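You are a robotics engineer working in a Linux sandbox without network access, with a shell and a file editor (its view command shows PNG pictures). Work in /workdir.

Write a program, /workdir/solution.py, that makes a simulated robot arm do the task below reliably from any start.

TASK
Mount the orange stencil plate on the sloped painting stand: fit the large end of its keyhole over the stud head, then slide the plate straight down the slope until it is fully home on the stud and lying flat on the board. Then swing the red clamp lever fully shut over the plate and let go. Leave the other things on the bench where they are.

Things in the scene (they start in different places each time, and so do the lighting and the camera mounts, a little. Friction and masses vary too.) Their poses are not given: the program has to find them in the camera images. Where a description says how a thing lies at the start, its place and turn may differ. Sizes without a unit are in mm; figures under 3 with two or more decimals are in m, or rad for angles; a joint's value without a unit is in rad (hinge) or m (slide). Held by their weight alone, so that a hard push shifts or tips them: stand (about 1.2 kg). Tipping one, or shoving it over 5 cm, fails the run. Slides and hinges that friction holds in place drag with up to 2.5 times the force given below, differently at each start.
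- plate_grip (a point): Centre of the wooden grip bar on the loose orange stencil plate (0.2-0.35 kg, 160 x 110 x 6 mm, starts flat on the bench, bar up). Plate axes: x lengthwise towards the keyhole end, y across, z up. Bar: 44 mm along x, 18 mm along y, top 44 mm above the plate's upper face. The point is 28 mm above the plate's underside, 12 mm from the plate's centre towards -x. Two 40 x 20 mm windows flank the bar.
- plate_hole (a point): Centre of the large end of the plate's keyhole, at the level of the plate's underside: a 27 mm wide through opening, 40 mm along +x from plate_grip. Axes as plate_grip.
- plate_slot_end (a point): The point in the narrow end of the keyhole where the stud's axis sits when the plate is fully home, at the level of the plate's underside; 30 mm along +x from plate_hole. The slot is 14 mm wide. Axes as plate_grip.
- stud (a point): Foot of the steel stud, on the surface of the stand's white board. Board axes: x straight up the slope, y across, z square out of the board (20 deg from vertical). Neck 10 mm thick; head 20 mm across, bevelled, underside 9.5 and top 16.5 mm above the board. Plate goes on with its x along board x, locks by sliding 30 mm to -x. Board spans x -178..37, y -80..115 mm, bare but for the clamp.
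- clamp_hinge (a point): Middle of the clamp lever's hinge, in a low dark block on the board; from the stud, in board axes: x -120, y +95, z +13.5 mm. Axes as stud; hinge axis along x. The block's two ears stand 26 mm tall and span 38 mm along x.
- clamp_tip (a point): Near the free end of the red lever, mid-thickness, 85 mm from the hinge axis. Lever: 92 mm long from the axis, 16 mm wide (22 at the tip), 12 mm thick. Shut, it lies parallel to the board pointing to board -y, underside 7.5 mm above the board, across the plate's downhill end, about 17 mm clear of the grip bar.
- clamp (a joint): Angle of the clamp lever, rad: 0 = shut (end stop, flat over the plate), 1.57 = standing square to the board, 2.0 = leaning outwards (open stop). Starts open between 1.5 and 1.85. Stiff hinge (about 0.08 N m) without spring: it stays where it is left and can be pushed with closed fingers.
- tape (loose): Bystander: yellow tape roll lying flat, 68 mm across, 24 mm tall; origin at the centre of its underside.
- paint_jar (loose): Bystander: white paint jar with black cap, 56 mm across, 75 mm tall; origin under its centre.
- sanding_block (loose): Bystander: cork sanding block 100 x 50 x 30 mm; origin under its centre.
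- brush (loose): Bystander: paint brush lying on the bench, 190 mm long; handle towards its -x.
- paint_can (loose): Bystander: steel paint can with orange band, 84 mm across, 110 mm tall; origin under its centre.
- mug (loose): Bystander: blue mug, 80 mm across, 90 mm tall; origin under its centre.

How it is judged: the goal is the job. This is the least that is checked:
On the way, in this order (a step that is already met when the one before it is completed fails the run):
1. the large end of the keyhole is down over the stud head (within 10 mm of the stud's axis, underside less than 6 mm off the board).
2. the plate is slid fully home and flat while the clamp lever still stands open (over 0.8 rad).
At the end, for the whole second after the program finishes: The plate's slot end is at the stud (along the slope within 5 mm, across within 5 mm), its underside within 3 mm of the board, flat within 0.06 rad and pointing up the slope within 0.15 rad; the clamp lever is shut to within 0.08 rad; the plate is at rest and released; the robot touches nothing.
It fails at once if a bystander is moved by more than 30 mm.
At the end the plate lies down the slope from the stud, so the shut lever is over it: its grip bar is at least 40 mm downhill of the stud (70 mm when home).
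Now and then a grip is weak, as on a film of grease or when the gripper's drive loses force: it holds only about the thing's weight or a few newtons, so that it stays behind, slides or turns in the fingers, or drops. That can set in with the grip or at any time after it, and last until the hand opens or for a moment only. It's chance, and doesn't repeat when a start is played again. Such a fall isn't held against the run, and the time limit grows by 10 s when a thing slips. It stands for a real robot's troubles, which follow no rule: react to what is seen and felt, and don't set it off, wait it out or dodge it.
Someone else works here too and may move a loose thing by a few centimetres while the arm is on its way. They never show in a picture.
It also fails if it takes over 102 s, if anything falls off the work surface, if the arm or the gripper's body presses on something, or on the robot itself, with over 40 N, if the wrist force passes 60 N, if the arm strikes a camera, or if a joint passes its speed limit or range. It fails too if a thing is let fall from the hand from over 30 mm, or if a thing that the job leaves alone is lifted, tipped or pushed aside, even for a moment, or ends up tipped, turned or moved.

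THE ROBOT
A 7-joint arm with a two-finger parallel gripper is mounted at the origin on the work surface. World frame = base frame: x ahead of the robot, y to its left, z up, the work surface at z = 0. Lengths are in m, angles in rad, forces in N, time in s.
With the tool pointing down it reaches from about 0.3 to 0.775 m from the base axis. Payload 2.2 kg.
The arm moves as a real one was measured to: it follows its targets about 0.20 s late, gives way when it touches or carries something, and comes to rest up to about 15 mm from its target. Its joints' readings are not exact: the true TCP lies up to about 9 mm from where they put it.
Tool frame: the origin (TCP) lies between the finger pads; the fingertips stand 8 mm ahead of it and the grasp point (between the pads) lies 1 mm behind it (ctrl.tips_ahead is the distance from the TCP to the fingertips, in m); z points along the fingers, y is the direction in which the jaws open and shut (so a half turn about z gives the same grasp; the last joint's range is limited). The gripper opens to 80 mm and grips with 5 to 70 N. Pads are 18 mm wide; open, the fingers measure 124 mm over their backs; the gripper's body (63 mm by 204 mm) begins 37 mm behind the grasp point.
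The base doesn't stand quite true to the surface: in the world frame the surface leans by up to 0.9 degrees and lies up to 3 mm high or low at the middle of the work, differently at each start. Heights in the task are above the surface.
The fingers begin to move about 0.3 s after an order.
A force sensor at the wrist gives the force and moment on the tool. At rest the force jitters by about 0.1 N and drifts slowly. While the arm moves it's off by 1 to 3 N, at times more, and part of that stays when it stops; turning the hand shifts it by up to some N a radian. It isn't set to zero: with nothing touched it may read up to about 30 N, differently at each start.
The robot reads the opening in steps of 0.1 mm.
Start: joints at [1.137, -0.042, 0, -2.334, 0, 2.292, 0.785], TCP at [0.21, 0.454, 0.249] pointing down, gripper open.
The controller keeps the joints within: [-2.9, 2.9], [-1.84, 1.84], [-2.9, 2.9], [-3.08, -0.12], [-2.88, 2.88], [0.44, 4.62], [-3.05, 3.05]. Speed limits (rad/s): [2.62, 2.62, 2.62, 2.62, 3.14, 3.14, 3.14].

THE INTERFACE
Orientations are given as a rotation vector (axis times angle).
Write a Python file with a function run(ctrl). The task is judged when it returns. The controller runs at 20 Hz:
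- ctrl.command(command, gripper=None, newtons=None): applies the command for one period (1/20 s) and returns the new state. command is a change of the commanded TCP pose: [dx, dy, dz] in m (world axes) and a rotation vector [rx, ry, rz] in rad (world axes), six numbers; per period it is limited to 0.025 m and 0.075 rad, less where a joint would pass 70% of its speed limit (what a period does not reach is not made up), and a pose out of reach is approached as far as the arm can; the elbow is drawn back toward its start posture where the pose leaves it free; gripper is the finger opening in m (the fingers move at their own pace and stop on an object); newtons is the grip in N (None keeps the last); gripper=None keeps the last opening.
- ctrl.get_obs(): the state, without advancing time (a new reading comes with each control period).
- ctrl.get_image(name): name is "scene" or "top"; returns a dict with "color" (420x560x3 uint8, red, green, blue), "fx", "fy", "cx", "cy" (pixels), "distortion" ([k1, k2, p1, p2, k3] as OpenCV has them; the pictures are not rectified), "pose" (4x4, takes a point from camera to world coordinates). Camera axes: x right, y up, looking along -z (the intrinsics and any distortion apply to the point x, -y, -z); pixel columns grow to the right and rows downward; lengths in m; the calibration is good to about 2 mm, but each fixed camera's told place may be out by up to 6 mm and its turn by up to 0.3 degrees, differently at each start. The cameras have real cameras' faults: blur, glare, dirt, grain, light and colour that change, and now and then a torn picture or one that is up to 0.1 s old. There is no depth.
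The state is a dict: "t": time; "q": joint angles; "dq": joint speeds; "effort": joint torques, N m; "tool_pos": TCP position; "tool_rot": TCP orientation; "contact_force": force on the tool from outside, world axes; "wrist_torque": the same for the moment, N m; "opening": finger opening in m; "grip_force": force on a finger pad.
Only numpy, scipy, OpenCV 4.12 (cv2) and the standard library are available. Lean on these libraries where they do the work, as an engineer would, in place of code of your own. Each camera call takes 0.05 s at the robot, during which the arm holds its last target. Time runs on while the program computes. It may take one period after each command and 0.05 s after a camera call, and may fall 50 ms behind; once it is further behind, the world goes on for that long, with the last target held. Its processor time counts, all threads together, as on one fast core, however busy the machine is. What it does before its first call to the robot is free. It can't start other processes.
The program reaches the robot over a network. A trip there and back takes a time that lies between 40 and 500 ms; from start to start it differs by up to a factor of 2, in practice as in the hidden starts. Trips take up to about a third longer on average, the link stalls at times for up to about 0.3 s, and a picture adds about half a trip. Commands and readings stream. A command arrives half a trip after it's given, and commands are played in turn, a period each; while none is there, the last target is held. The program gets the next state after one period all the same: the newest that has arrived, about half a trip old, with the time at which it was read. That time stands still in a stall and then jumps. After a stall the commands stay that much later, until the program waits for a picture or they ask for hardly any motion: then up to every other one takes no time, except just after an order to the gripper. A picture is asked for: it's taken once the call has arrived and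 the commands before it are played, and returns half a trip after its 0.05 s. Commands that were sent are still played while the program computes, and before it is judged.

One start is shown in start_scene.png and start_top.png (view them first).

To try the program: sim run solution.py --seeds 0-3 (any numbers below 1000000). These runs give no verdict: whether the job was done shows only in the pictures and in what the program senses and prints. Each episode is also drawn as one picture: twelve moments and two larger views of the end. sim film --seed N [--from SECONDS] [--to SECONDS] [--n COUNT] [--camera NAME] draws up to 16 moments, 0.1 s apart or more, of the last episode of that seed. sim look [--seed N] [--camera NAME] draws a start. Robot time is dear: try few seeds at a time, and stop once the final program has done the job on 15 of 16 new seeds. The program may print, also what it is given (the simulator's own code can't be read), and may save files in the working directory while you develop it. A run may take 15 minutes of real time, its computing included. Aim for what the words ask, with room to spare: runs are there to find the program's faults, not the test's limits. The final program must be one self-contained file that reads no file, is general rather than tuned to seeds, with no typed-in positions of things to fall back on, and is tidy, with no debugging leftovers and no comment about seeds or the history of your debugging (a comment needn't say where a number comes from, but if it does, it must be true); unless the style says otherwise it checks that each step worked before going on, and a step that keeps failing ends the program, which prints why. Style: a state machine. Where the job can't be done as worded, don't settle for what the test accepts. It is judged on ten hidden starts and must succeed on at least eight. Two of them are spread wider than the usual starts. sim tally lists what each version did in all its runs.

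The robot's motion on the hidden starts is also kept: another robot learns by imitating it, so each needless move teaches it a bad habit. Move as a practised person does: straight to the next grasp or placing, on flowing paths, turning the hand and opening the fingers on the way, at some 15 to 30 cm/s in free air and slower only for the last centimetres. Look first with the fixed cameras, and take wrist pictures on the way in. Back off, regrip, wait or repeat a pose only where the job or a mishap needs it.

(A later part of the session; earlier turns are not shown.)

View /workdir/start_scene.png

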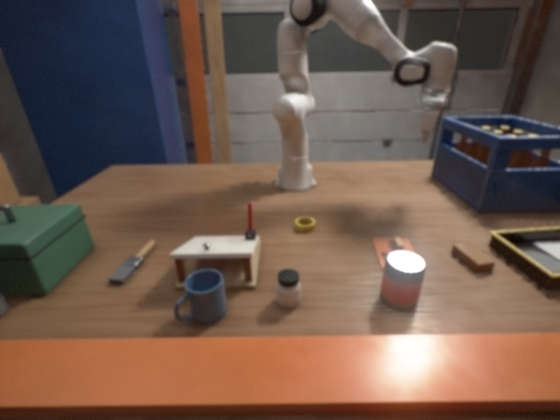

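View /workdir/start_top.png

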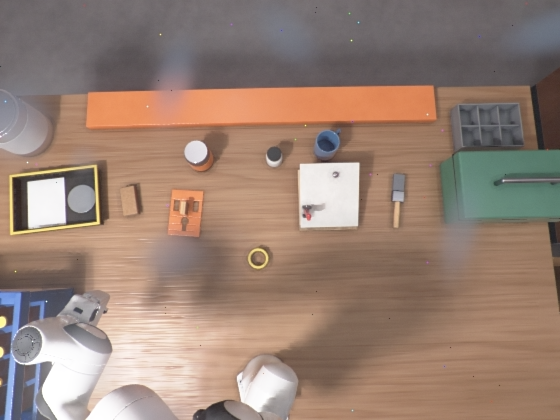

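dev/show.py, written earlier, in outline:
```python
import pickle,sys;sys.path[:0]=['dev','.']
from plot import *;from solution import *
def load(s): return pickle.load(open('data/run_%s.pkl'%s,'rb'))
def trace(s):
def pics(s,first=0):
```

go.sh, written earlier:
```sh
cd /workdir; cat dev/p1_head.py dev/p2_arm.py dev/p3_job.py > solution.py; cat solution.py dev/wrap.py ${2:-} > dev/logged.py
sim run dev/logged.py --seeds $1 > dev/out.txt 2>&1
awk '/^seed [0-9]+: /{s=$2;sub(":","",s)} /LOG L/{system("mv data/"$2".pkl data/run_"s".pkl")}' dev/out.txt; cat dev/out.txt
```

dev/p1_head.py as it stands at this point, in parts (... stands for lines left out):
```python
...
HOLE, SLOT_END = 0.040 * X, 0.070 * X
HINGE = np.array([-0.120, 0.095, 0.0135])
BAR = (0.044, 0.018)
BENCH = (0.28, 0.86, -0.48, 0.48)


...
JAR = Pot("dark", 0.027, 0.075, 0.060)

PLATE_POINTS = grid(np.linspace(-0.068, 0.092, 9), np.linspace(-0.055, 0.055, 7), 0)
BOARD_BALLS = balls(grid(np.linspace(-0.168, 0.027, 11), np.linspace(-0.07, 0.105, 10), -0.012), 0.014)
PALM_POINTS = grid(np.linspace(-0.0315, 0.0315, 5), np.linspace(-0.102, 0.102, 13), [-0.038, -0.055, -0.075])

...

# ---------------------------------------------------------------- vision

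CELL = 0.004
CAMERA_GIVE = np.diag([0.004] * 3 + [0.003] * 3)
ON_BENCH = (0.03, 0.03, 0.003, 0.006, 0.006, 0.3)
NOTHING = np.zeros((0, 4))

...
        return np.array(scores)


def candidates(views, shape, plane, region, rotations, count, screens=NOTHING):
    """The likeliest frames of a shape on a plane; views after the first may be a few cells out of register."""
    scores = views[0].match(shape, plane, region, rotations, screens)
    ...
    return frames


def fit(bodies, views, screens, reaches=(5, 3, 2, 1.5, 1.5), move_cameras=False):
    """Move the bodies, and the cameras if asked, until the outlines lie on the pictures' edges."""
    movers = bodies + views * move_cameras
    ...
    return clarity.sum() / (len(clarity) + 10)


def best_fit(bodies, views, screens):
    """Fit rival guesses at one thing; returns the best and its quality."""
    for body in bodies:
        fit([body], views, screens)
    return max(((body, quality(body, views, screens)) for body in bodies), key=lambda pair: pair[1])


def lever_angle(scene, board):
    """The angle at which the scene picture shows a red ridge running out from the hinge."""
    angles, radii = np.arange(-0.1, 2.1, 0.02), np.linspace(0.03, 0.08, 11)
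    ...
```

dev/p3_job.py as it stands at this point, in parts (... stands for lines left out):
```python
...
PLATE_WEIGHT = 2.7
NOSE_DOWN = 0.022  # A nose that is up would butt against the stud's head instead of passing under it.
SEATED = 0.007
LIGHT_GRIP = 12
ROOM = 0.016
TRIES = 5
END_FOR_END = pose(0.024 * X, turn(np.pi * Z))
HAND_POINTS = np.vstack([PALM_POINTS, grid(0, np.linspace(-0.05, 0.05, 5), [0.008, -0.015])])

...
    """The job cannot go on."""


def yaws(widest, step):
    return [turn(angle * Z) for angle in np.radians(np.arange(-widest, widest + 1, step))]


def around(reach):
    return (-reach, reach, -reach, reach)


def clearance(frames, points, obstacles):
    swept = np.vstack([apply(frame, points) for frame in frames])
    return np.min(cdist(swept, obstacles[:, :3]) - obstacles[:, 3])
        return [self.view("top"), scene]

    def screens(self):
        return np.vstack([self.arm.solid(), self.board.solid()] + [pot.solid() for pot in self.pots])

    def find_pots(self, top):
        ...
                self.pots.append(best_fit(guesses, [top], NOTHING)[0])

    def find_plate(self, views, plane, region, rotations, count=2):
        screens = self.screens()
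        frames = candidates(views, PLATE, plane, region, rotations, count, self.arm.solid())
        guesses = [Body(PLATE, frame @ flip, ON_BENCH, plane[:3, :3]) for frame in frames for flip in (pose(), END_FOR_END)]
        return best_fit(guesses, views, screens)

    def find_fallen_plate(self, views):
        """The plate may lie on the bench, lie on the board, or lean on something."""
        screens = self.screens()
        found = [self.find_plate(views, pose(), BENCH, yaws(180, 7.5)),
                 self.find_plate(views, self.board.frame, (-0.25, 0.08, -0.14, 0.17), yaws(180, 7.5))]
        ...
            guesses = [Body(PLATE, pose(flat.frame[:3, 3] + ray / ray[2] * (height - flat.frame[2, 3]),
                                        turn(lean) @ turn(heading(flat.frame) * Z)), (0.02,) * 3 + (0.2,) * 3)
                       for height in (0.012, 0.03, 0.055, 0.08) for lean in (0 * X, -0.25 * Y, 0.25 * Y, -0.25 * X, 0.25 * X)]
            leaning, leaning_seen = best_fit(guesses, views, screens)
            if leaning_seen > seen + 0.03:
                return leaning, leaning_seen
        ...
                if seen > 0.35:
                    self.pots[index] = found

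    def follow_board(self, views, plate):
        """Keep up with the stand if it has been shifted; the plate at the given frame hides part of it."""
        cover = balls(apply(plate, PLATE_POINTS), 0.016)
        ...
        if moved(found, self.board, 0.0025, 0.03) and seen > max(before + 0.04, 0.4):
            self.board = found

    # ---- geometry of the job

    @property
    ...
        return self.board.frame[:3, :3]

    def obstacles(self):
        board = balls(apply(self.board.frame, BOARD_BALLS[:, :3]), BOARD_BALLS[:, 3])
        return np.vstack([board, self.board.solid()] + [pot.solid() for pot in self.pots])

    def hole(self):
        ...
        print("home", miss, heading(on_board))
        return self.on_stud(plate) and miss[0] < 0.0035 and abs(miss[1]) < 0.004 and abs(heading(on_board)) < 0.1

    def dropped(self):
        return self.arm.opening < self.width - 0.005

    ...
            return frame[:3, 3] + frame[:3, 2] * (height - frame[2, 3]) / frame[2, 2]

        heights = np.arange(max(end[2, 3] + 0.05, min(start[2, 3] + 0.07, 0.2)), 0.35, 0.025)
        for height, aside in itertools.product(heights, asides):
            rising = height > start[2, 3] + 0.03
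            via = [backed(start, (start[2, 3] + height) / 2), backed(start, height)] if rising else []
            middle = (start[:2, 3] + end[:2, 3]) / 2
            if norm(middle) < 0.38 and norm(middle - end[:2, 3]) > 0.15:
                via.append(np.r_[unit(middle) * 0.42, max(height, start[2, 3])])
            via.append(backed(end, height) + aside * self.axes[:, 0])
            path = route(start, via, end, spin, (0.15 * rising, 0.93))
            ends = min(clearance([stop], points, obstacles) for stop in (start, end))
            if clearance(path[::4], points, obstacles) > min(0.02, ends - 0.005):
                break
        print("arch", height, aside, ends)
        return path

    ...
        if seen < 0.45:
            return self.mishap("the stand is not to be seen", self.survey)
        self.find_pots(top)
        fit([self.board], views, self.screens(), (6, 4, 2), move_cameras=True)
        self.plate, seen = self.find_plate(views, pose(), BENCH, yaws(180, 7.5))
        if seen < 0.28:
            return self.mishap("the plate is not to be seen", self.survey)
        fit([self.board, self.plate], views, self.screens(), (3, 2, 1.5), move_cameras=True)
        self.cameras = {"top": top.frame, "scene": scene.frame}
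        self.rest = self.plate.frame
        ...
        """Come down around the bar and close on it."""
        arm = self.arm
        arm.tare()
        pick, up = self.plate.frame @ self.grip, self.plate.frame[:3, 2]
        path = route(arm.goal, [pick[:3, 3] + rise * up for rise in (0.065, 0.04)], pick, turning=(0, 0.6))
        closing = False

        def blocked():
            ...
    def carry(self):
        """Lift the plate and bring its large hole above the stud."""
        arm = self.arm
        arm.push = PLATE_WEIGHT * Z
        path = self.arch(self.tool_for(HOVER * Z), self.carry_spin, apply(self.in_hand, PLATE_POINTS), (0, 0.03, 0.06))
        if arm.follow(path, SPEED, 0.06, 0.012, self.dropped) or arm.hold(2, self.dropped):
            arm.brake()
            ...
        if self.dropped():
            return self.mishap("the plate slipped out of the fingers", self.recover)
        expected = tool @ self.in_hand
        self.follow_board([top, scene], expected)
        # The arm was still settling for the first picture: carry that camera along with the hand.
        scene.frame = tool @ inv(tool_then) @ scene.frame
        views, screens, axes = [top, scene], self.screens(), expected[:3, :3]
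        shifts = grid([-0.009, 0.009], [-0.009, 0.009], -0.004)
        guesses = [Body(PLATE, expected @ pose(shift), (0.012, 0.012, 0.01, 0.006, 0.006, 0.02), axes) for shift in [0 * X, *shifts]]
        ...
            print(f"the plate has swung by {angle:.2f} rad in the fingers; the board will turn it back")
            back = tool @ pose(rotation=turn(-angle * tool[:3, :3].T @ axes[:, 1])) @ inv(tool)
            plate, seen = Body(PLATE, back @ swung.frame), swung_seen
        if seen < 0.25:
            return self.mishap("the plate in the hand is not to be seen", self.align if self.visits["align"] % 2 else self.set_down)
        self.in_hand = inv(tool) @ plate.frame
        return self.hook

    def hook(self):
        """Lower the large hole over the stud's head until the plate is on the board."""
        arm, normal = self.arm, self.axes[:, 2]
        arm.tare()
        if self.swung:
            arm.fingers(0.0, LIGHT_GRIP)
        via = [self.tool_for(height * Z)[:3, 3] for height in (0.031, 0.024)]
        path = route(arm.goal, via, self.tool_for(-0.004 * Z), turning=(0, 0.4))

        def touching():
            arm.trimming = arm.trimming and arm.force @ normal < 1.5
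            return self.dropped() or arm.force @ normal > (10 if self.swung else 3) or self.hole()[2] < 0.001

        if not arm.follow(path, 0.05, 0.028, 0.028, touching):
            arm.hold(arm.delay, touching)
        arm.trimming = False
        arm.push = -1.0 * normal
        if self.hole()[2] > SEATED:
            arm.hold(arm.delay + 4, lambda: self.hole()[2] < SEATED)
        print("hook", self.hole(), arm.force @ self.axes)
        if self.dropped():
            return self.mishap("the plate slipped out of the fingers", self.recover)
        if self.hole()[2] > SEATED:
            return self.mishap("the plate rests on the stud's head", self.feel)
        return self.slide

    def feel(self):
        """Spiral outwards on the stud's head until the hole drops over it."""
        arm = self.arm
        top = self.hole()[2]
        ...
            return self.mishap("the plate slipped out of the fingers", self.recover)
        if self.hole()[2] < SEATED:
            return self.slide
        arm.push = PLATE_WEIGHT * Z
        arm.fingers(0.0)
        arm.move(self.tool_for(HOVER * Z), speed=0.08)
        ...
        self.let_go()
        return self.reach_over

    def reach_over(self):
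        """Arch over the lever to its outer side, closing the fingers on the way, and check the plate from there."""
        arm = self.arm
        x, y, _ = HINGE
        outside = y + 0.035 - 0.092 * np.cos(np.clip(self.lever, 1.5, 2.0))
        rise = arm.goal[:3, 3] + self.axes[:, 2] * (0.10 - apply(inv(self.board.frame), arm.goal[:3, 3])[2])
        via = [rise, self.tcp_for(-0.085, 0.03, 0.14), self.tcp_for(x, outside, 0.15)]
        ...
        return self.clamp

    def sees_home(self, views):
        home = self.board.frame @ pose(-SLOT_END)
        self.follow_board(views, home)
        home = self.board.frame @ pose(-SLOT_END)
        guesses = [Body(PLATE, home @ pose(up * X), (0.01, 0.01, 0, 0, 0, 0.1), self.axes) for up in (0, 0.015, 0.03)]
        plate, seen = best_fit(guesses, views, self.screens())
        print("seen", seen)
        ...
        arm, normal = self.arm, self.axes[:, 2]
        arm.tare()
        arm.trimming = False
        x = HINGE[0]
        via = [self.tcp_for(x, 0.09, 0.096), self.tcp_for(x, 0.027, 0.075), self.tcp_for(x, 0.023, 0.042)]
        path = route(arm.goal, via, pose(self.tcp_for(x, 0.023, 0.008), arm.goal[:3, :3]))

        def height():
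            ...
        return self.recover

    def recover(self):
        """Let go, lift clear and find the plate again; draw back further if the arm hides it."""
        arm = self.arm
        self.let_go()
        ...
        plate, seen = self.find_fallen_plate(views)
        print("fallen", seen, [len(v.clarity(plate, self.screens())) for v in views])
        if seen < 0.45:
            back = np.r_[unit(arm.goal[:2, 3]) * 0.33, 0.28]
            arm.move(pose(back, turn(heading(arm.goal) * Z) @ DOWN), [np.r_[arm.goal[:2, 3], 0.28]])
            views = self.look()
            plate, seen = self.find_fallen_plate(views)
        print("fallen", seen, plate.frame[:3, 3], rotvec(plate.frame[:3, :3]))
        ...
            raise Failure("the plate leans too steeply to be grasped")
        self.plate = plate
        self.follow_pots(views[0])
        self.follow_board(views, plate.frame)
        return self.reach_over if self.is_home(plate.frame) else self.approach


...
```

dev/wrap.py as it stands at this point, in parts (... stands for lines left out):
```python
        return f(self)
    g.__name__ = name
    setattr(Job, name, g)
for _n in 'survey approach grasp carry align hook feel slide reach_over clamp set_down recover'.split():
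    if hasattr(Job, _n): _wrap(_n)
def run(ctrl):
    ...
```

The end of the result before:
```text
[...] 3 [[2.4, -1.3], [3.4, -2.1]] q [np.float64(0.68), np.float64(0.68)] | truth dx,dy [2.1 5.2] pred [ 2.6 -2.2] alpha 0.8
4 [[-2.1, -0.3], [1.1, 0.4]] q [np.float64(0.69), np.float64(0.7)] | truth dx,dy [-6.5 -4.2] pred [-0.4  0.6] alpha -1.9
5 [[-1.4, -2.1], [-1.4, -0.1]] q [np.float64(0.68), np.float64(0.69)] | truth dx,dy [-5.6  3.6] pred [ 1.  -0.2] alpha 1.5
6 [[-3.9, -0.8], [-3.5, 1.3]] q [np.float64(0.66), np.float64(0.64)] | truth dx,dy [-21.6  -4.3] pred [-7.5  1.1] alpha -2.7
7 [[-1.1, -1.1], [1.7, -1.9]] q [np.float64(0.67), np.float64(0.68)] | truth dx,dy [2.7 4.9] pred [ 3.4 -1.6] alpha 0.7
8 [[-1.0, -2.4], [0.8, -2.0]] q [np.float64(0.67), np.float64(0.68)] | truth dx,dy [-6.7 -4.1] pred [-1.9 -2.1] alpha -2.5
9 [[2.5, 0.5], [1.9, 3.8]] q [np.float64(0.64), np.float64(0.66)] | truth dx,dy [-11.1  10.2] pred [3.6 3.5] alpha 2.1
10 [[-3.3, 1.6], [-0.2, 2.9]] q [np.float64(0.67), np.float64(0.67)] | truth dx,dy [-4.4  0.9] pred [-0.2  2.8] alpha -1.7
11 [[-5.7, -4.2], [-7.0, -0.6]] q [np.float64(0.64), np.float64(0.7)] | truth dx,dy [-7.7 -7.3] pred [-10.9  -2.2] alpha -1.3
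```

```bash
cd /workdir; cat > dev/inhand.py <<'E'
import sys,time;sys.path[:0]=['dev','.']
from show import *
class Fake(Arm):
    def __init__(s,o): s.obs=o
def tl(o): return pose(o['tool_pos'],turn(o['tool_rot']))
def measure(views,screens,expected,pg):
    top=views[0];axes=expected[:3,:3]
    fr=candidates([top],PLATE,expected,around(.032),[np.eye(3)],1,screens)+[expected]
    level,_=best_fit([Body(PLATE,f,(.012,.012,0,0,0,.02),axes) for f in fr],[top],screens)
    ray=unit(top.eye-apply(level.frame,HOLE));out=[]
    for ang,g in ((0,pg),(.15,.08),(.32,.08)):
        G=[Body(PLATE,shifted(level.frame@pose(HOLE,turn(ang*Y))@pose(-HOLE),(d-.04*ang)*ray),(.012,.012,.012,.006,g,.02),axes) for d in (-.016,-.007,.002,.011)]
        b=max(G,key=lambda b:(fit([b],views,screens,(3,2)),quality(b,views,screens))[1])
        out.append(best_fit([b],views,screens))
    return out
ims=[]
for pg in (.006,.02):
  print(pg)
  for s in sys.argv[1:]:
    L=load(s);E=L['end'];k=[e[1] for e in L['ev'] if e[0]=='align'][0];P=[p for p in L['pics'] if p[3]==k][:2];snap=P[0][4]
    sc,top=[View(p[1],E['cameras'][p[0]]) for p in P];tool=tl(P[1][2]);sc.frame=tool@inv(tl(P[0][2]))@sc.frame
    B=snap['board'];screens=np.vstack([Fake(P[1][2]).solid(),BOARD.solid(B)]);exp=tool@snap['in_hand'];t0=time.time()
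    out=measure([top,sc],screens,exp,pg);t0=time.time()-t0;H=inv(tool)@out[0][0].frame
    a=[e[1] for e in L['ev'] if e[0]=='slide'][0];b=[e[1] for e in L['ev'] if e[0] in('reach_over','recover')][0]-8
    h=np.array([apply(inv(B)@tl(x[3])@H,HOLE) for x in L['steps'][a:b]])*1e3
    print(s,'%.2f'%t0,'z mid %.1f'%h[len(h)*2//3,2],'end',h[-1].round(1),[('%.2f %.3f'%(q,rotvec(exp[:3,:3].T@b.frame[:3,:3])[1])) for b,q in out],'dz %.1f'%(1e3*(inv(exp)@out[0][0].frame)[2,3]))
    if pg<.01:
        b=out[0][0];sh,_,px,*_=sc.outline(b,screens);px=px[:,0];c=px.mean(0).astype(int)-[35,30];im=cv2.resize(P[0][1]['color'][c[1]:c[1]+50,c[0]:c[0]+70,::-1],None,fx=6.5,fy=6.5,interpolation=cv2.INTER_CUBIC)
        for u in px[sh]:cv2.circle(im,tuple(((u-c+.5)*6.5).astype(int)),1,(0,255,0),-1)
        ims.append(im)
tile(ims,'dev/q.png')
E
OMP_NUM_THREADS=1 python dev/inhand.py {0..11}
```

View /workdir/dev/q.png

```text
0.006
0 0.12 z mid -1.5 end [-29.1   2.2  -0.7] ['0.54 0.009', '0.54 0.021', '0.54 0.023'] dz 5.3
1 0.14 z mid -3.9 end [-29.6  -2.3  -3.9] ['0.54 0.002', '0.53 0.011', '0.41 0.147'] dz -0.2
2 0.14 z mid 3.9 end [-30.8   1.8   4.6] ['0.54 -0.002', '0.49 -0.128', '0.56 -0.114'] dz -1.9
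3 0.10 z mid -0.4 end [-30.9  -2.7  -0. ] ['0.58 0.006', '0.61 0.069', '0.61 0.069'] dz -11.6
4 0.12 z mid 2.8 end [-31.2   2.    3. ] ['0.50 0.007', '0.50 0.028', '0.45 0.200'] dz 2.6
5 0.12 z mid -6.2 end [-29.9  -0.4  -5.1] ['0.55 0.005', '0.54 0.024', '0.54 0.026'] dz 0.7
6 0.12 z mid 14.9 end [-28.4  -0.5  15.8] ['0.45 0.006', '0.40 0.162', '0.40 0.163'] dz 8.1
7 0.13 z mid -0.2 end [-30.6  -1.8  -0.6] ['0.55 -0.004', '0.55 -0.008', '0.55 -0.004'] dz -0.9
8 0.14 z mid -3.5 end [-31.    0.1  -2.9] ['0.60 0.013', '0.58 0.033', '0.58 0.033'] dz -2.3
9 0.13 z mid -6.1 end [-29.3  -3.2  -5.8] ['0.46 0.004', '0.44 0.017', '0.43 0.031'] dz -8.3
10 0.12 z mid -4.3 end [-30.5   0.3  -4.3] ['0.50 0.019', '0.49 0.061', '0.49 0.066'] dz 3.3
11 0.12 z mid -7.6 end [-34.    2.8  -7.5] ['0.51 0.009', '0.48 0.047', '0.47 0.060'] dz -3.5
0.02
0 0.11 z mid -1.5 end [-29.1   2.2  -0.8] ['0.54 0.019', '0.54 0.021', '0.54 0.023'] dz 5.7
1 0.10 z mid -4.0 end [-29.6  -2.3  -3.9] ['0.54 0.001', '0.53 0.011', '0.41 0.147'] dz -0.2
2 0.10 z mid -2.4 end [-30.4   4.3  -1.7] ['0.37 -0.133', '0.49 -0.128', '0.56 -0.114'] dz -13.4
3 0.10 z mid 1.9 end [-30.8  -1.1   2.2] ['0.60 0.056', '0.61 0.069', '0.61 0.069'] dz -7.3
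4 0.11 z mid 3.3 end [-31.2   1.9   3.5] ['0.50 0.025', '0.50 0.028', '0.45 0.200'] dz 3.9
5 0.09 z mid -6.1 end [-29.9  -0.2  -5. ] ['0.54 0.017', '0.54 0.024', '0.54 0.026'] dz 1.3
6 0.10 z mid 14.5 end [-28.9  -0.5  15.3] ['0.46 0.028', '0.40 0.162', '0.40 0.163'] dz 8.5
7 0.12 z mid -0.4 end [-30.5  -2.   -0.7] ['0.55 -0.008', '0.55 -0.008', '0.55 -0.004'] dz -1.2
8 0.11 z mid -3.5 end [-31.1  -0.1  -2.8] ['0.58 0.030', '0.58 0.033', '0.58 0.033'] dz -1.6
9 0.09 z mid -5.9 end [-29.7  -2.9  -5.7] ['0.45 0.012', '0.44 0.017', '0.43 0.031'] dz -7.8
10 0.10 z mid -4.9 end [-30.9   0.2  -4.8] ['0.49 0.053', '0.49 0.061', '0.49 0.066'] dz 4.1
11 0.10 z mid -6.9 end [-34.4   2.2  -6.8] ['0.50 0.034', '0.48 0.047', '0.47 0.060'] dz -1.8
```

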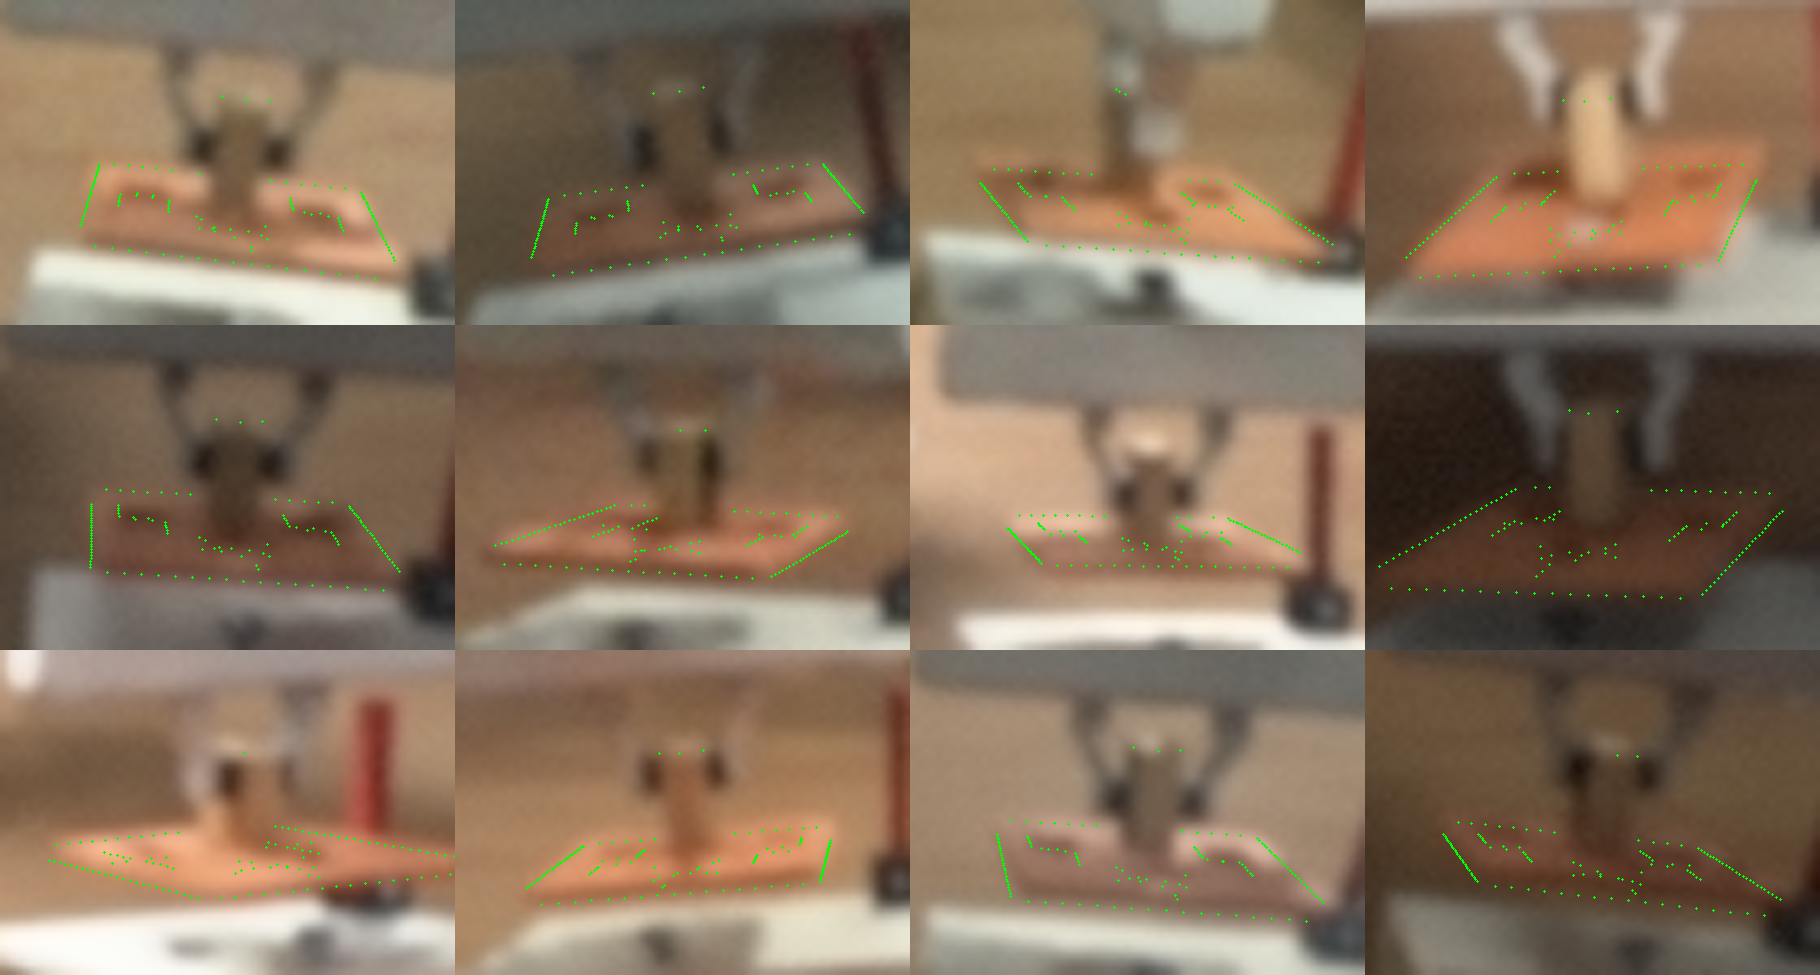

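```bash
cd /workdir; cat > dev/ed.py <<'E'
def sub(fn,*pairs):
    s=open(fn).read()
    for a,b in pairs:
        assert a in s,a
        s=s.replace(a,b)
    open(fn,'w').write(s)
def between(fn,a,b,new):
    s=open(fn).read();i=s.index(a);j=s.index(b,i);open(fn,'w').write(s[:i]+new+s[j:])
J='dev/p3_job.py';A='dev/p2_arm.py';H='dev/p1_head.py'
E
python - <<'E'
import sys;sys.path.insert(0,'dev')
from ed import *
sub(H,("BENCH = (0.28, 0.86, -0.48, 0.48)","BENCH = (0.16, 0.86, -0.5, 0.5)"),("np.linspace(-0.07, 0.105, 10), -0.012), 0.014)","np.linspace(-0.07, 0.105, 10), -0.016), 0.014)"),
("def lever_angle(",'''def held_plate(views, expected, screens):
    """Fit the plate in the hand: as it was grasped, and swung nose down. Returns both with their qualities."""
    top, axes = views[0], expected[:3, :3]
    frames = candidates([top], PLATE, expected, around(0.032), [np.eye(3)], 1, screens) + [expected]
    from_above = best_fit([Body(PLATE, frame, (0.012, 0.012, 0, 0, 0, 0.02), axes) for frame in frames], [top], screens)[0]
    ray = unit(top.eye - apply(from_above.frame, HOLE))

    def best(pitches, pitch_give):
        guesses = [Body(PLATE, shifted(from_above.frame @ pose(HOLE, turn(pitch * Y)) @ pose(-HOLE), (rise - 0.04 * pitch) * ray),
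                        (0.012, 0.012, 0.012, 0.006, pitch_give, 0.02), axes)
                   for pitch in pitches for rise in (-0.016, -0.007, 0.002, 0.011)]
        return best_fit([best_fit(guesses, views, screens, (3, 2))[0]], views, screens, (2, 1.5, 1.5))

    return best([0], 0.008), best([0.15, 0.32], 0.08)


def lever_angle('''),
("def best_fit(bodies, views, screens):","def best_fit(bodies, views, screens, reaches=REACHES):"),("        fit([body], views, screens)\n","        fit([body], views, screens, reaches)\n"),
("reaches=(5, 3, 2, 1.5, 1.5), move","reaches=REACHES, move"),("CELL = 0.004\n","CELL = 0.004\nREACHES = (5, 3, 2, 1.5, 1.5)\n"),
("def candidates(",'''def yaws(widest, step):
    return [turn(angle * Z) for angle in np.radians(np.arange(-widest, widest + 1, step))]


def around(reach):
    return (-reach, reach, -reach, reach)


def candidates('''))
between(J,"def yaws","def clearance","")
between(J,"        views, screens, axes = [top, scene]","        if seen < 0.25:",'''        (plate, seen), (swung, swung_seen) = held_plate([top, scene], expected, self.screens())
        across = expected[:3, 1]
        angle = difference(swung.frame, expected)[3:] @ across
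        print("align", difference(inv(self.board.frame) @ plate.frame, inv(self.board.frame) @ expected), [round(float(quality(plate, [v], self.screens())), 2) for v in (top, scene)], seen, swung_seen, angle)
        self.swung = self.width == BAR[1] and angle > 0.09 and swung_seen > seen + 0.03
        if self.swung:
            print(f"The plate has swung by {angle:.2f} rad between the fingers; the board will turn it back.")
            plate, seen = Body(PLATE, nudged(tool, np.r_[0, 0, 0, -angle * across]) @ inv(tool) @ swung.frame), swung_seen
''')
between(J,"    def follow_board","    # ---- geometry",'''    def refit_board(self, views, plate):
        """The stand's frame in these pictures, where a plate at the given frame hides part of it; None if unclear."""
        screens = np.vstack([self.arm.solid(), balls(apply(plate, PLATE_POINTS), 0.016)] + [pot.solid() for pot in self.pots])
        for shifts in ([0 * X], grid([-0.025, 0, 0.025], [-0.025, 0, 0.025], 0)):
            guesses = [Body(BOARD, shifted(self.board.frame, shift), (0.02, 0.02, 0, 0, 0, 0.05)) for shift in shifts]
            board, seen = best_fit(guesses, views, screens)
            print("board", seen, difference(board.frame, self.board.frame))
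            if seen > 0.42:
                return board
        return None

''')
between(J,"    def hook(self)","    def feel(self)",'''    def hook(self):
        """Lower the large hole over the stud's head until the plate is felt to lie on the board."""
        arm, normal = self.arm, self.axes[:, 2]
        arm.tare()
        if self.swung:
            arm.fingers(0.0, LIGHT_GRIP)
        via = [self.tool_for(height * Z)[:3, 3] for height in (0.031, 0.026, 0.018)]
        path = route(arm.goal, via, self.tool_for(-0.018 * Z), turning=(0, 0.3))
        contact = deque([False], maxlen=20 if self.swung else 6)

        def stopped():
            contact.append(arm.force @ normal > 2.5)
            arm.trimming = arm.trimming and self.hole()[2] > 0.014 and not contact[-1]
            return self.dropped() or all(contact) or contact[-1] and self.hole()[2] < SEATED

        if not arm.follow(path, 0.05, 0.028, 0.044, stopped):
            arm.hold(arm.delay, stopped)
        arm.push = -PRESS * normal
        if self.hole()[2] > SEATED:
            arm.hold(arm.delay + 4, lambda: self.hole()[2] < SEATED)
        print("hook", self.hole(), arm.force @ self.axes)
        if self.dropped():
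            return self.mishap("the plate slipped out of the fingers", self.recover)
        if self.hole()[2] > SEATED:
            return self.mishap("the plate rests on the stud's head", self.feel)
        return self.slide

''')
between(J,"        arm.push = PLATE_WEIGHT * Z\n        arm.fingers(0.0)","    def reach_over",'''        return self.mishap("the hole did not find the stud", self.lift_off)

    def lift_off(self):
        """Take the plate off the stud for another look; every other time, for another grasp."""
        arm = self.arm
        arm.push = PLATE_WEIGHT * Z
        arm.fingers(0.0)
        arm.move(self.tool_for(HOVER * Z), [self.tool_for(self.hole() * [1, 1, 0] + HOVER * Z)[:3, 3]], speed=0.08)
        arm.trimming = True
        arm.hold(4)
        return self.align if self.visits["lift_off"] % 2 else self.set_down

    def slide(self):
        """Draw the plate down the slope until the slot's end stops it, and let go."""
        arm = self.arm
        arm.trimming = False
        arm.push = -PRESS * self.axes[:, 2]
        home = (HOLE - SLOT_END)[0]
        _, across, height = self.hole()
        # The slot's end adds to the pull and takes load off the board.
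        resistance = self.axes @ [1, 0, -0.3]
        to_go, drags = deque([self.hole()[0] - home], maxlen=7), [arm.force @ resistance]

        def stopped():
            if arm.fresh:
                to_go.append(self.hole()[0] - home)
                drags.append(arm.force @ resistance)
            extra = drags[-1] - np.median(drags)
            stalled = len(drags) > 16 and to_go[0] - to_go[-1] < 0.0007
            return self.dropped() or arm.force @ self.axes[:, 0] > 10 or to_go[-1] < 0.006 and (extra > 2 or stalled)

        felt = arm.move(self.tool_for([home - 0.006, across, height - 0.002]), speed=0.04, last_speed=0.02, last_stretch=0.016, until=stopped)
        felt = felt or arm.move(self.tool_for([home - 0.017, across, height - 0.002]), speed=0.008, until=stopped)
        print("slide", felt, self.hole(), arm.force @ self.axes, np.round(drags[::3], 1))
        if self.dropped():
            return self.mishap("the plate slipped out of the fingers", self.recover)
        if to_go[-1] > 0.007:
            return self.mishap(f"the plate stuck {1000 * to_go[-1]:.0f} mm short of home", self.recover)
        if to_go[-1] < -0.008 and not felt:
            return self.mishap("the slot's end was not felt", self.unhook)
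        self.offset = self.hand_offset()
        self.let_go()
        return self.reach_over

    def unhook(self):
        """Slide back to the large hole, in case the stud is in the slot after all."""
        self.arm.move(self.tool_for(self.hole() * [0, 1, 1]), speed=0.04)
        self.arm.hold(self.arm.delay)
        return self.lift_off

''')
sub(J,("    def dropped(self):",'''    def hand_offset(self):
        """With the plate home in the hand: the tool's readings less its true place, in board axes.

        Across the jaws the fingers are centred on the bar, so the plate tells all. Along them the same offset
        also shifted the grasp, and it shows only as far as the plate has been turned since.
        """
        shift = apply(inv(self.board.frame), self.arm.tool[:3, 3]) - self.grip[:3, 3] + SLOT_END
        jaws, shown = np.abs(self.grip[:3, 1]), 1 - np.cos(self.carry_spin)
        return shift * (jaws + (X + Y - jaws) * shown / (1 + shown ** 2))

    def dropped(self):'''),
("LIGHT_GRIP = 12\n","LIGHT_GRIP = 12\nPRESS = 1.0\n"),
("        self.follow_board([top, scene], expected)\n","        board = self.refit_board([top, scene], expected)\n        if board and moved(board, self.board, 0.0035, 0.04):\n            self.board = board\n"),
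("""        home = self.board.frame @ pose(-SLOT_END)
        self.follow_board(views, home)
""","        self.board = self.refit_board(views, self.board.frame @ pose(-SLOT_END)) or self.board\n"),
("        self.follow_board(views, plate.frame)\n","        self.board = self.refit_board(views, plate.frame) or self.board\n"),
("self.tcp_for(x, 0.027, 0.075), self.tcp_for(x, 0.023, 0.042)","self.tcp_for(x, 0.026, 0.075), self.tcp_for(x, 0.022, 0.042)"),("x, 0.023, 0.008","x, 0.022, 0.008"),
("""        board = balls(apply(self.board.frame, BOARD_BALLS[:, :3]), BOARD_BALLS[:, 3])
        return np.vstack([board, self""","""        return np.vstack([balls(apply(self.board.frame, BOARD_BALLS[:, :3]), BOARD_BALLS[:, 3]), self"""),
("        screens = self.screens()\n        frames = candidates(views, PLATE","        frames = candidates(views, PLATE"),
("flip in (pose(), END_FOR_END)]\n        return best_fit(guesses, views, screens)","flip in (pose(), END_FOR_END)]\n        return best_fit(guesses, views, self.screens())"),
("        screens = self.screens()\n        found = [","        found = ["),("leaning_seen = best_fit(guesses, views, screens)","leaning_seen = best_fit(guesses, views, self.screens())"),
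("        return np.vstack([self.arm.solid(), self.board.solid()] + [pot.solid() for pot in self.pots])","        \"\"\"What may hide the plate.\"\"\"\n        return np.vstack([self.arm.solid(), self.obstacles()])"),
("        fit([self.board], views, self.screens(), (6","        screens = np.vstack([pot.solid() for pot in self.pots])\n        fit([self.board], views, screens, (6"),
("self.plate], views, self.screens(), (3","self.plate], views, screens, (3"),
("""            back = np.r_[unit(arm.goal[:2, 3]) * 0.33, 0.28]
            arm.move(pose(back, turn(heading(arm.goal) * Z) @ DOWN), [np.r_[arm.goal[:2, 3], 0.28]])
""","""            bearing = np.arctan2(arm.goal[1, 3], arm.goal[0, 3])
            aside = np.clip(bearing - np.copysign(1.0, bearing), -0.9, 0.9)
            away = pose(turn(aside * Z) @ [0.42, 0, 0.28], turn((heading(arm.goal) + aside - bearing) * Z) @ DOWN)
            arm.move(away, [np.r_[arm.goal[:2, 3], 0.28]])
"""),("draw back further if","swing aside if"),
("        for height, aside in itertools.product(heights, asides):","        for height, steep, aside in itertools.product(heights, (False, True), asides):"),
("[backed(start, (start[2, 3] + height) / 2), backed(start, height)] if rising else []","[backed(start, (start[2, 3] + height) / 2), *[backed(start, height)] * (1 + steep)] if rising else []"),
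("(0.15 * rising, 0.93)","((0.15 + 0.1 * steep) * rising, 0.93)"),('"arch", height,','"arch", height, steep,'),
("        pick, up = self.plate.frame @ self.grip, self.plate.frame[:3, 2]\n","        pick, up = self.plate.frame @ self.grip, self.plate.frame[:3, 2]\n        pick = shifted(pick, SHORTFALL * unit(pick[:3, 3] * [1, 1, 0]))\n"),
("ROOM = 0.016\n","ROOM = 0.016\nSHORTFALL = 0.002  # On average the fingers reach this much less far out than they read.\n"),
("        x = HINGE[0]\n","        x = HINGE[0] + SHORTFALL\n"),("        x, y, _ = HINGE\n","        x, y, _ = HINGE + SHORTFALL * X\n"),
)
sub('dev/wrap.py',("hook feel slide","hook feel lift_off unhook slide"))
E
bash dev/go.sh 6,12-18 | grep -v -E "^    (seen|> |LOG)|drawn" || true
```

```text
seed 6: ran (24.51 s, 0.81 s of it while the program computed)
  peaks (forces smoothed over 0.04 s; joint_speed as a share of its limit): {'wrist_N': 19.28, 'joint_speed': 0.53}
  printed:
    survey 0.738657614308167 1.6000000000000003 [0.4897 0.1499 0.0948] -0.061494838967791926 [ 0.52   -0.126  -0.0036] -2.761419708572375
    grasp 0 -0.7568249852064968 2.699924869604583 0.08627090052979886 1.0769814784787246
    arch 0.2 False 0 0.1037162607846362
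    second 0.649469562268874 0.6497708568035382 [0.002  0.0002 0.0006 0.0016 0.0004 0.0082]
    grasped [ 0.0013 -0.0001  0.0012  0.004  -0.0047 -0.0041] 0.01782 44.86661195755005 [-0.4031  0.5857  1.777 ]
    arch 0.20148398463727474 False 0 0.024615159799555565
    board 0.6124181573597565 [ 0.0014  0.0001  0.      0.      0.     -0.005 ]
    align [-0.0174 -0.0047  0.0088 -0.0004  0.0078 -0.003 ] [0.7, 0.33] 0.4642532558278466 0.41214881907048123 0.15739549613012052
    hook [0.0007 0.001  0.0002] [-0.945  -0.3351  3.0714]
    slide True [-0.0313  0.0025  0.0001] [3.0696 0.3247 3.1859] [-1.9 -3.6 -5.1 -6.7 -2.7 -0.8  0.2 -0.2  0.6  0.   0.1 -0.1 -0.3  0.2  1.1]
    board 0.6419464946421384 [-0.0005 -0.0003  0.      0.      0.     -0.0013]
    home [0.0005 0.0018 0.    ] -0.006444068947199576
    clamp True [-0.1212  0.0225  0.0291] [-1.2742 -2.8117  9.4895]
    lever -0.1
    The plate is home and the lever is shut.
seed 12: ran (23.29 s, 1.02 s of it while the program computed)
  peaks (forces smoothed over 0.04 s; joint_speed as a share of its limit): {'wrist_N': 15.47, 'joint_speed': 0.29}
  printed:
    survey 0.7441576984778528 1.8600000000000003 [ 0.6619 -0.2067  0.0923] -0.16732052830689756 [ 0.4849  0.1754 -0.0018] 1.2731744812987302
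    grasp 0 0.13620495191592052 -1.4404950096056277 0.15225889437391785 0.9115835583354915
    arch 0.2 False 0 0.1613442800303471
    second 0.6622209058651117 0.660754337239575 [ 0.0007  0.0002  0.0002 -0.0004 -0.0022 -0.0054]
    grasped [ 0.0009  0.0005  0.0015  0.0004 -0.0013 -0.0019] 0.01782 44.69089150428772 [ 0.52   -0.4534  0.7712]
    arch 0.27388822749513164 False 0.06 0.02461515979955549
    board 0.6438020008115091 [ 0.0005 -0.0004  0.     -0.      0.      0.012 ]
    align [-0.0044  0.0034 -0.0031 -0.0026 -0.0004 -0.0007] [0.66, 0.39] 0.4752880290290346 0.47650206906590736 0.009291417566023766
    hook [0.0013 0.0001 0.0025] [-0.6697  0.8509  3.1444]
    slide True [-0.0291  0.0008  0.0008] [2.6158 0.9973 3.3023] [-1.6 -2.2 -3.5 -5.2 -5.4 -1.1 -0.2  0.7  1.9  1.   0.   0.  -0.  -0.   0.3  1.3]
    board 0.6355760927662253 [ 0.0001  0.0004  0.     -0.      0.      0.0044]
    home [-0.0009 -0.002  -0.    ] -0.0009074590502387269
    clamp True [-0.1217  0.0219  0.0328] [-1.9524 -0.0277  8.3387]
    lever -0.039999999999999994
    The plate is home and the lever is shut.
seed 13: ran (22.87 s, 0.88 s of it while the program computed)
  peaks (forces smoothed over 0.04 s; joint_speed as a share of its limit): {'wrist_N': 15.47, 'joint_speed': 0.27}; upsets: ['plate was moved 32 mm at 3.1 s']
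  printed:
    survey 0.7021347650036195 1.8400000000000003 [ 0.5371 -0.289   0.0922] -0.12201128149011492 [0.6032 0.2403 0.0046] 0.9241544777339596
    grasp 0 -0.2128453666424992 -1.0461657592240745 0.028868828627996022 0.7107812662801773
    arch 0.2 False 0 0.060766441543898236
    second 0.12816405125907712 0.6644516605341265 [-0.0173 -0.0271 -0.0001 -0.0018 -0.0009  0.0039]
    4.6 s: the plate has been moved
    grasped [-0.     -0.      0.002   0.0046  0.0012 -0.    ] 0.017685 44.87712800502777 [-0.2053 -0.2033  0.3699]
    arch 0.19938564741381593 False 0.06 0.022783215759363616
    board 0.6489286785099635 [ 0.0004  0.0001  0.      0.     -0.      0.0046]
    align [-0.0041  0.0084 -0.0038  0.0015 -0.0141 -0.0223] [0.72, 0.54] 0.6272819818122817 0.6439622401626287 -0.03227781799403168
    hook [ 0.0006 -0.0006  0.0009] [-0.779   0.4821  3.0568]
    slide True [-0.0311 -0.0028 -0.0002] [ 2.6696 -0.4226  3.8   ] [-1.7 -2.2 -3.9 -4.4 -2.3 -1.4  0.5 -0.3 -0.6 -0.8 -0.5 -0.4 -0.1  0.8]
    board 0.6229784359535143 [-0.0004  0.0001  0.     -0.      0.      0.0005]
    home [ 0.0001 -0.0022 -0.    ] 0.03636191991775151
    clamp True [-0.1191  0.0231  0.0295] [-1.342   1.6522  7.7962]
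    lever -0.01999999999999999
    The plate is home and the lever is shut.
seed 14: ran (25.78 s, 1.03 s of it while the program computed)
  peaks (forces smoothed over 0.04 s; joint_speed as a share of its limit): {'wrist_N': 17.34, 'joint_speed': 0.64}
  printed:
    survey 0.7555412620831774 1.7000000000000002 [ 0.5677 -0.3213  0.0938] 0.1813133027150416 [0.6254 0.1591 0.0046] -1.905600414237196
    grasp 0 -3.042573439596012 2.086913716952237 0.013964611405036903 2.7873447734815144
    arch 0.2 False 0 0.05378290242193068
    second 0.6755896667490219 0.6716934930159166 [ 0.0005  0.0001 -0.0001 -0.0003 -0.0012 -0.0026]
    grasped [ 0.0015 -0.0003  0.0016  0.0031 -0.0024 -0.0017] 0.01782 44.66899752616882 [-0.7648 -0.0624  0.7909]
    arch 0.20078147947372355 False 0.03 0.02461515979955553
    board 0.7602694123704484 [ 0.0004 -0.      0.      0.      0.     -0.0072]
    align [-0.0009  0.0102 -0.0058  0.0092  0.0001  0.0132] [0.59, 0.45] 0.5219935870283468 0.5141163135063049 0.017177793390329165
    hook [ 0.0018 -0.0007  0.0025] [-0.6642  0.5213  3.1046]
    slide True [-0.0318 -0.001   0.0002] [1.1178 0.7307 4.6839] [-1.6 -2.3 -2.9 -3.7 -2.7 -0.6 -1.4  1.3  1.9  0.6 -0.6  0.3 -0.2 -0.1 -0.5 -0.4]
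    board 0.6463976588448772 [ 0.0003 -0.0001  0.      0.      0.     -0.0001]
    home [-0.0017 -0.0016  0.    ] -0.004680347991419071
    clamp True [-0.1189  0.0257  0.03  ] [-1.5193  5.1867  7.9329]
    lever 0.020000000000000018
    The plate is home and the lever is shut.
seed 15: ran (34.27 s, 2.14 s of it while the program computed)
  peaks (forces smoothed over 0.04 s; joint_speed as a share of its limit): {'wrist_N': 15.71, 'joint_speed': 0.65}
  printed:
    survey 0.7391429011165261 1.8000000000000003 [0.5152 0.2735 0.0925] -0.2270946403765945 [ 0.529  -0.2855 -0.0003] 2.322101806190962
    grasp 0 1.1851091130399753 -2.5491964465675565 0.11627592510295044 2.3452907708454567
    arch 0.2 False 0 0.1371135262684723
    second 0.6067001384863295 0.6099300916238416 [-0.0009 -0.0001 -0.0012  0.001  -0.0022  0.0145]
    grasped [ 0.0002 -0.0017  0.0009 -0.0033  0.001  -0.0008] 0.017685 44.98727738857269 [-1.2099  0.4623  2.4851]
    arch 0.19968428441001657 False 0 0.024615159799555565
    9.7 s: the plate slipped out of the fingers
    fallen 0.5770327515114572 [9, 114]
    fallen 0.5770327515114572 [ 0.5329 -0.2824 -0.0017] [-0.001  -0.0021  2.3437]
    board 0.7666345914938364 [ 0.      0.0001  0.     -0.      0.     -0.0005]
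    home [ 0.0481 -0.5008 -0.1126] 2.5702594624902257
    grasp 0 0.019860668248769198 -2.5713583963702242 0.1113703932163569 2.104515375639144
    arch 0.2 False 0 0.13196225546364085
    second 0.5532941217512555 0.5545838192150545 [-0.0015 -0.0002 -0.0014  0.0009 -0.0022  0.0057]
    grasped [ 0.0014 -0.0013  0.0022 -0.0013  0.0013 -0.0036] 0.017685 44.93257462978363 [-0.3081 -0.6149 -0.3908]
    arch 0.19967376153104183 False 0 0.024615159799555565
    board 0.7222615595740949 [ 0.0003 -0.0002  0.     -0.      0.      0.0043]
    align [-0.006  -0.0003 -0.0074 -0.003   0.0073 -0.0245] [0.78, 0.45] 0.5859714323098488 0.5849258773826478 0.03477764897088364
    hook [0.0003 0.0009 0.0007] [-0.641  -0.7666  2.9594]
    slide True [-0.0318  0.0016 -0.0061] [2.2219 0.3468 2.199 ] [-1.5 -2.2 -2.8 -3.7  0.  -0.6 -0.7  0.1 -0.3 -0.8 -0.2 -0.4  0.8]
    board 0.6692403619479579 [-0.0001 -0.0001  0.      0.     -0.     -0.0005]
    home [-0.0006  0.0019  0.    ] 0.03638648093514599
    clamp True [-0.1164  0.026   0.03  ] [-0.235  -2.0786  8.5172]
    lever 1.3877787807814457e-17
    The plate is home and the lever is shut.
seed 16: ran (55.2 s, 2.25 s of it while the program computed)
  peaks (forces smoothed over 0.04 s; joint_speed as a share of its limit): {'wrist_N': 17.99, 'joint_speed': 0.64}; upsets: ['plate was moved 20 mm at 3.0 s']
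  printed:
    survey 0.7195111205636722 1.7800000000000002 [ 0.6228 -0.2405  0.0941] -0.07164849362986661 [ 0.5811  0.2015 -0.0034] -2.491234406438879
    grasp 0 -0.48664006927869696 2.419585912809012 0.0655465496922451 2.593691292404552
    arch 0.2 False 0 0.08113279444581867
    second 0.20440283817156624 0.5225335774031664 [ 0.0203 -0.004   0.0003 -0.0004 -0.0008 -0.0089]
    4.5 s: the plate has been moved
    grasped [ 0.001   0.0001  0.0015  0.0072  0.0006 -0.002 ] 0.01782 44.68936085700989 [-0.3563 -0.3866  0.7986]
    arch 0.2001544842096975 False 0.06 0.024615159799555496
    board 0.6896964123964024 [0.0005 0.     0.     0.     0.     0.006 ]
    align [ 0.0075  0.0047  0.0041  0.0118  0.0008 -0.0024] [0.17, 0.42] 0.370814967475026 0.3704207671176528 0.026785235559486927
    hook [0.0009 0.0013 0.006 ] [-3.6008  2.7136 18.1626]
    slide True [-0.0373 -0.0002  0.0038] [1.542  0.2854 5.7707] [-9.  -8.9 -8.9 -8.9 -6.7 -1.6  0.1  2.1  0.3 -0.7 -1.  -0.8 -0.7  0.1 -0.6 -0.5]
    board 0.692891287050503 [ 0.0006 -0.0002  0.     -0.      0.      0.0001]
    board 0.6982840132602192 [-0.0003 -0.0002  0.      0.     -0.     -0.0001]
    19.2 s: the plate is not home
    fallen 0.5855334737927179 [94, 114]
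    fallen 0.5855334737927179 [ 0.4008 -0.2261  0.0193] [-0.0073 -0.2668 -0.0749]
    board 0.730340113170982 [ 0.0003  0.0001  0.     -0.     -0.      0.001 ]
    home [-0.1654 -0.0014  0.0021] -0.0044184052584242935
    grasp 0 -3.1380217211103534 0.004749012452726742 0.05686853817628679 2.5088488101669597
    arch 0.2 False 0 0.0368286768203861
    second 0.5561914365200461 0.5556802433927205 [ 0.0002 -0.      0.0001 -0.0004  0.0006  0.0025]
    grasped [-0.0018 -0.0002  0.0011 -0.0013  0.0013 -0.0037] 0.01782 44.64794397354126 [-1.3346  0.3295  1.6297]
    arch 0.2001355443836585 False 0 0.004024607185097192
    board 0.587958535067351 [ 0.0006  0.      0.     -0.      0.      0.0035]
    align [ 0.0024  0.003  -0.0029  0.0051 -0.0008 -0.0043] [0.62, 0.45] 0.5270307968212208 0.5258239596416117 0.006222545810958687
    hook [ 0.0007 -0.0006 -0.0036] [-0.6599  0.4821  2.6523]
    slide True [-0.0276 -0.0012 -0.003 ] [4.2296 0.702  3.7065] [-1.5 -3.  -4.6 -4.4 -0.6 -0.7 -0.4  1.7  0.8  0.1  0.5  1.4]
    board 0.6312040161058013 [ 0.0002  0.0001  0.     -0.      0.     -0.0017]
    home [-0.0003 -0.0015 -0.    ] -0.004623385594380093
    clamp True [-0.1257  0.0173  0.0168] [-4.1843 -1.3711  7.811 ]
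    lever 0.5200000000000001
    42.1 s: the lever stands at 0.52 rad
    board 0.6384584422348161 [ 0.0009 -0.0002  0.      0.      0.      0.003 ]
    home [-0.0004 -0.0016  0.    ] -0.004300825422020259
    clamp True [-0.1179  0.0204  0.0162] [-1.6236  0.7452  8.2419]
    lever 0.32000000000000006
    48.3 s: the lever stands at 0.32 rad
    board 0.6100049874797704 [0.     0.     0.     0.     0.     0.0005]
    home [-0.0005 -0.0016  0.    ] -0.004596469313854531
    clamp True [-0.1203  0.0208  0.0298] [-3.3311  1.1811 10.3718]
    lever -0.1
    The plate is home and the lever is shut.
seed 17: ran (25.37 s, 0.95 s of it while the program computed)
  peaks (forces smoothed over 0.04 s; joint_speed as a share of its limit): {'wrist_N': 20.09, 'joint_speed': 0.31}
  printed:
    survey 0.7348268889355126 1.5400000000000003 [0.5356 0.1632 0.095 ] -0.07016334224529198 [ 0.5339 -0.2175 -0.0075] -2.2286549452175177
    grasp 0 -0.2240572042358293 2.1584916029722256 0.0835289659078497 1.2767152387336391
    arch 0.2 False 0 0.10502648528680648
    second 0.5301602244261786 0.5388927397985324 [ 0.0004 -0.0006  0.0003  0.0008  0.001   0.0172]
    grasped [ 0.0016 -0.0006  0.0016  0.0027 -0.0075  0.0007] 0.01782 44.89849269390106 [-0.9063  0.4024  2.2231]
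    arch 0.20089415892988288 False 0 0.024615159799555524
    board 0.7330195953775825 [-0.0009 -0.0001  0.     -0.      0.     -0.0053]
    align [-0.0128 -0.0002  0.0082 -0.0015  0.0187 -0.0001] [0.74, 0.38] 0.5103501224721098 0.4066724257467059 0.12906921804957866
    hook [ 0.0008  0.0008 -0.0013] [-0.5279 -0.3126  3.2205]
    slide True [-0.0307  0.002  -0.0011] [3.4276 0.714  2.0572] [-1.5 -2.6 -4.5 -6.2 -6.9 -1.6 -0.  -0.7 -0.3  0.1 -0.1  0.  -0.3  1.4]
    board 0.7132002253973735 [0.0001 0.     0.     0.     0.     0.0022]
    home [ 0.0001 -0.      0.    ] -0.005765168233878094
    clamp True [-0.1199  0.023   0.0294] [-0.1217 -1.8466  7.9369]
    lever -0.06
    The plate is home and the lever is shut.
seed 18: ran (52.79 s, 1.02 s of it while the program computed)
  peaks (forces smoothed over 0.04 s; joint_speed as a share of its limit): {'wrist_N': 11.69, 'joint_speed': 0.72}; upsets: ['plate was moved 35 mm at 3.7 s']
  printed:
    survey 0.48001885070836825 1.5000000000000002 [ 0.5761 -0.1828  0.0953] -0.2074613465857771 [ 0.4457  0.1467 -0.0006] -2.009438185113569
    grasp 0 -0.0048258468080586425 1.801976838527792 0.11659033077782109 2.2713541181106915
    arch 0.2 False 0 0.11341951435691298
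    second 0.023790848264212395 0.5761952287709836 [ 0.0343  0.0162  0.0019 -0.0014 -0.0017 -0.0289]
    5.0 s: the plate has been moved
    grasped [ 0.001  -0.0004  0.0006 -0.0012 -0.0009 -0.0016] 0.01782 44.60527718067169 [-0.3473 -0.3706  0.9526]
    arch 0.22573015152260342 True 0.06 0.024615159799555537
    board 0.6101048899386318 [ 0.0005  0.0003  0.     -0.      0.      0.0029]
    align [-0.0185  0.004   0.0013  0.003   0.0332  0.0263] [0.67, 0.43] 0.5173843825391299 0.5195672697598355 0.06433515296846806
    hook [ 0.0013 -0.0004 -0.003 ] [-0.9104  0.3163  3.7952]
    slide True [-0.0314 -0.001  -0.0039] [2.2165 0.1426 4.5647] [-2.  -2.9 -3.6 -6.2 -5.  -0.8 -0.4 -0.4 -0.7  0.1  0.1 -0.3  0.2  0.2 -0.2  0.3]
    board 0.6572944350349543 [-0.0008 -0.0002  0.     -0.     -0.      0.0002]
    home [-0.0003 -0.0014 -0.    ] -0.02649801965029655
    clamp False [-0.1225  0.027   0.0273] [ 2.1396  0.6439 -5.5734]
    lever -0.1
    24.1 s: the lever stands at -0.10 rad
    board 0.666471851009602 [ 0.0022 -0.0026  0.     -0.      0.     -0.0257]
    home [-0.0007 -0.0009  0.    ] -0.020231842227623503
    clamp False [-0.1256  0.0523  0.0826] [ 0.5298 -0.5134 -0.2456]
    lever -0.1
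    30.9 s: the lever stands at -0.10 rad
    board 0.6546680217928817 [-0.0002  0.      0.     -0.     -0.     -0.0011]
    home [-0.0003 -0.0008  0.    ] -0.01874390357733439
    clamp False [-0.1085  0.0525  0.0438] [-0.1823 -0.1996  0.0797]
    lever -0.1
    37.7 s: the lever stands at -0.10 rad
    board 0.6766030983558409 [ 0.0002  0.0001  0.     -0.     -0.      0.0002]
    home [-0.0005 -0.0011  0.    ] -0.024615815788645655
    clamp False [-0.118   0.0777  0.0607] [-0.1273 -0.293  -0.349 ]
    lever -0.1
    44.5 s: the lever stands at -0.10 rad
    board 0.654697199237876 [-0.0004 -0.      0.      0.     -0.     -0.0004]
    home [ 0.0003 -0.0011  0.    ] -0.020057858753308042
    clamp False [-0.1104  0.0841  0.0392] [ 0.0778 -0.4435  0.2301]
    lever -0.1
    51.4 s: the lever stands at -0.10 rad
    Stopped: 'reach_over' was tried 5 times; the last trouble: the lever stands at -0.10 rad
8 run
```

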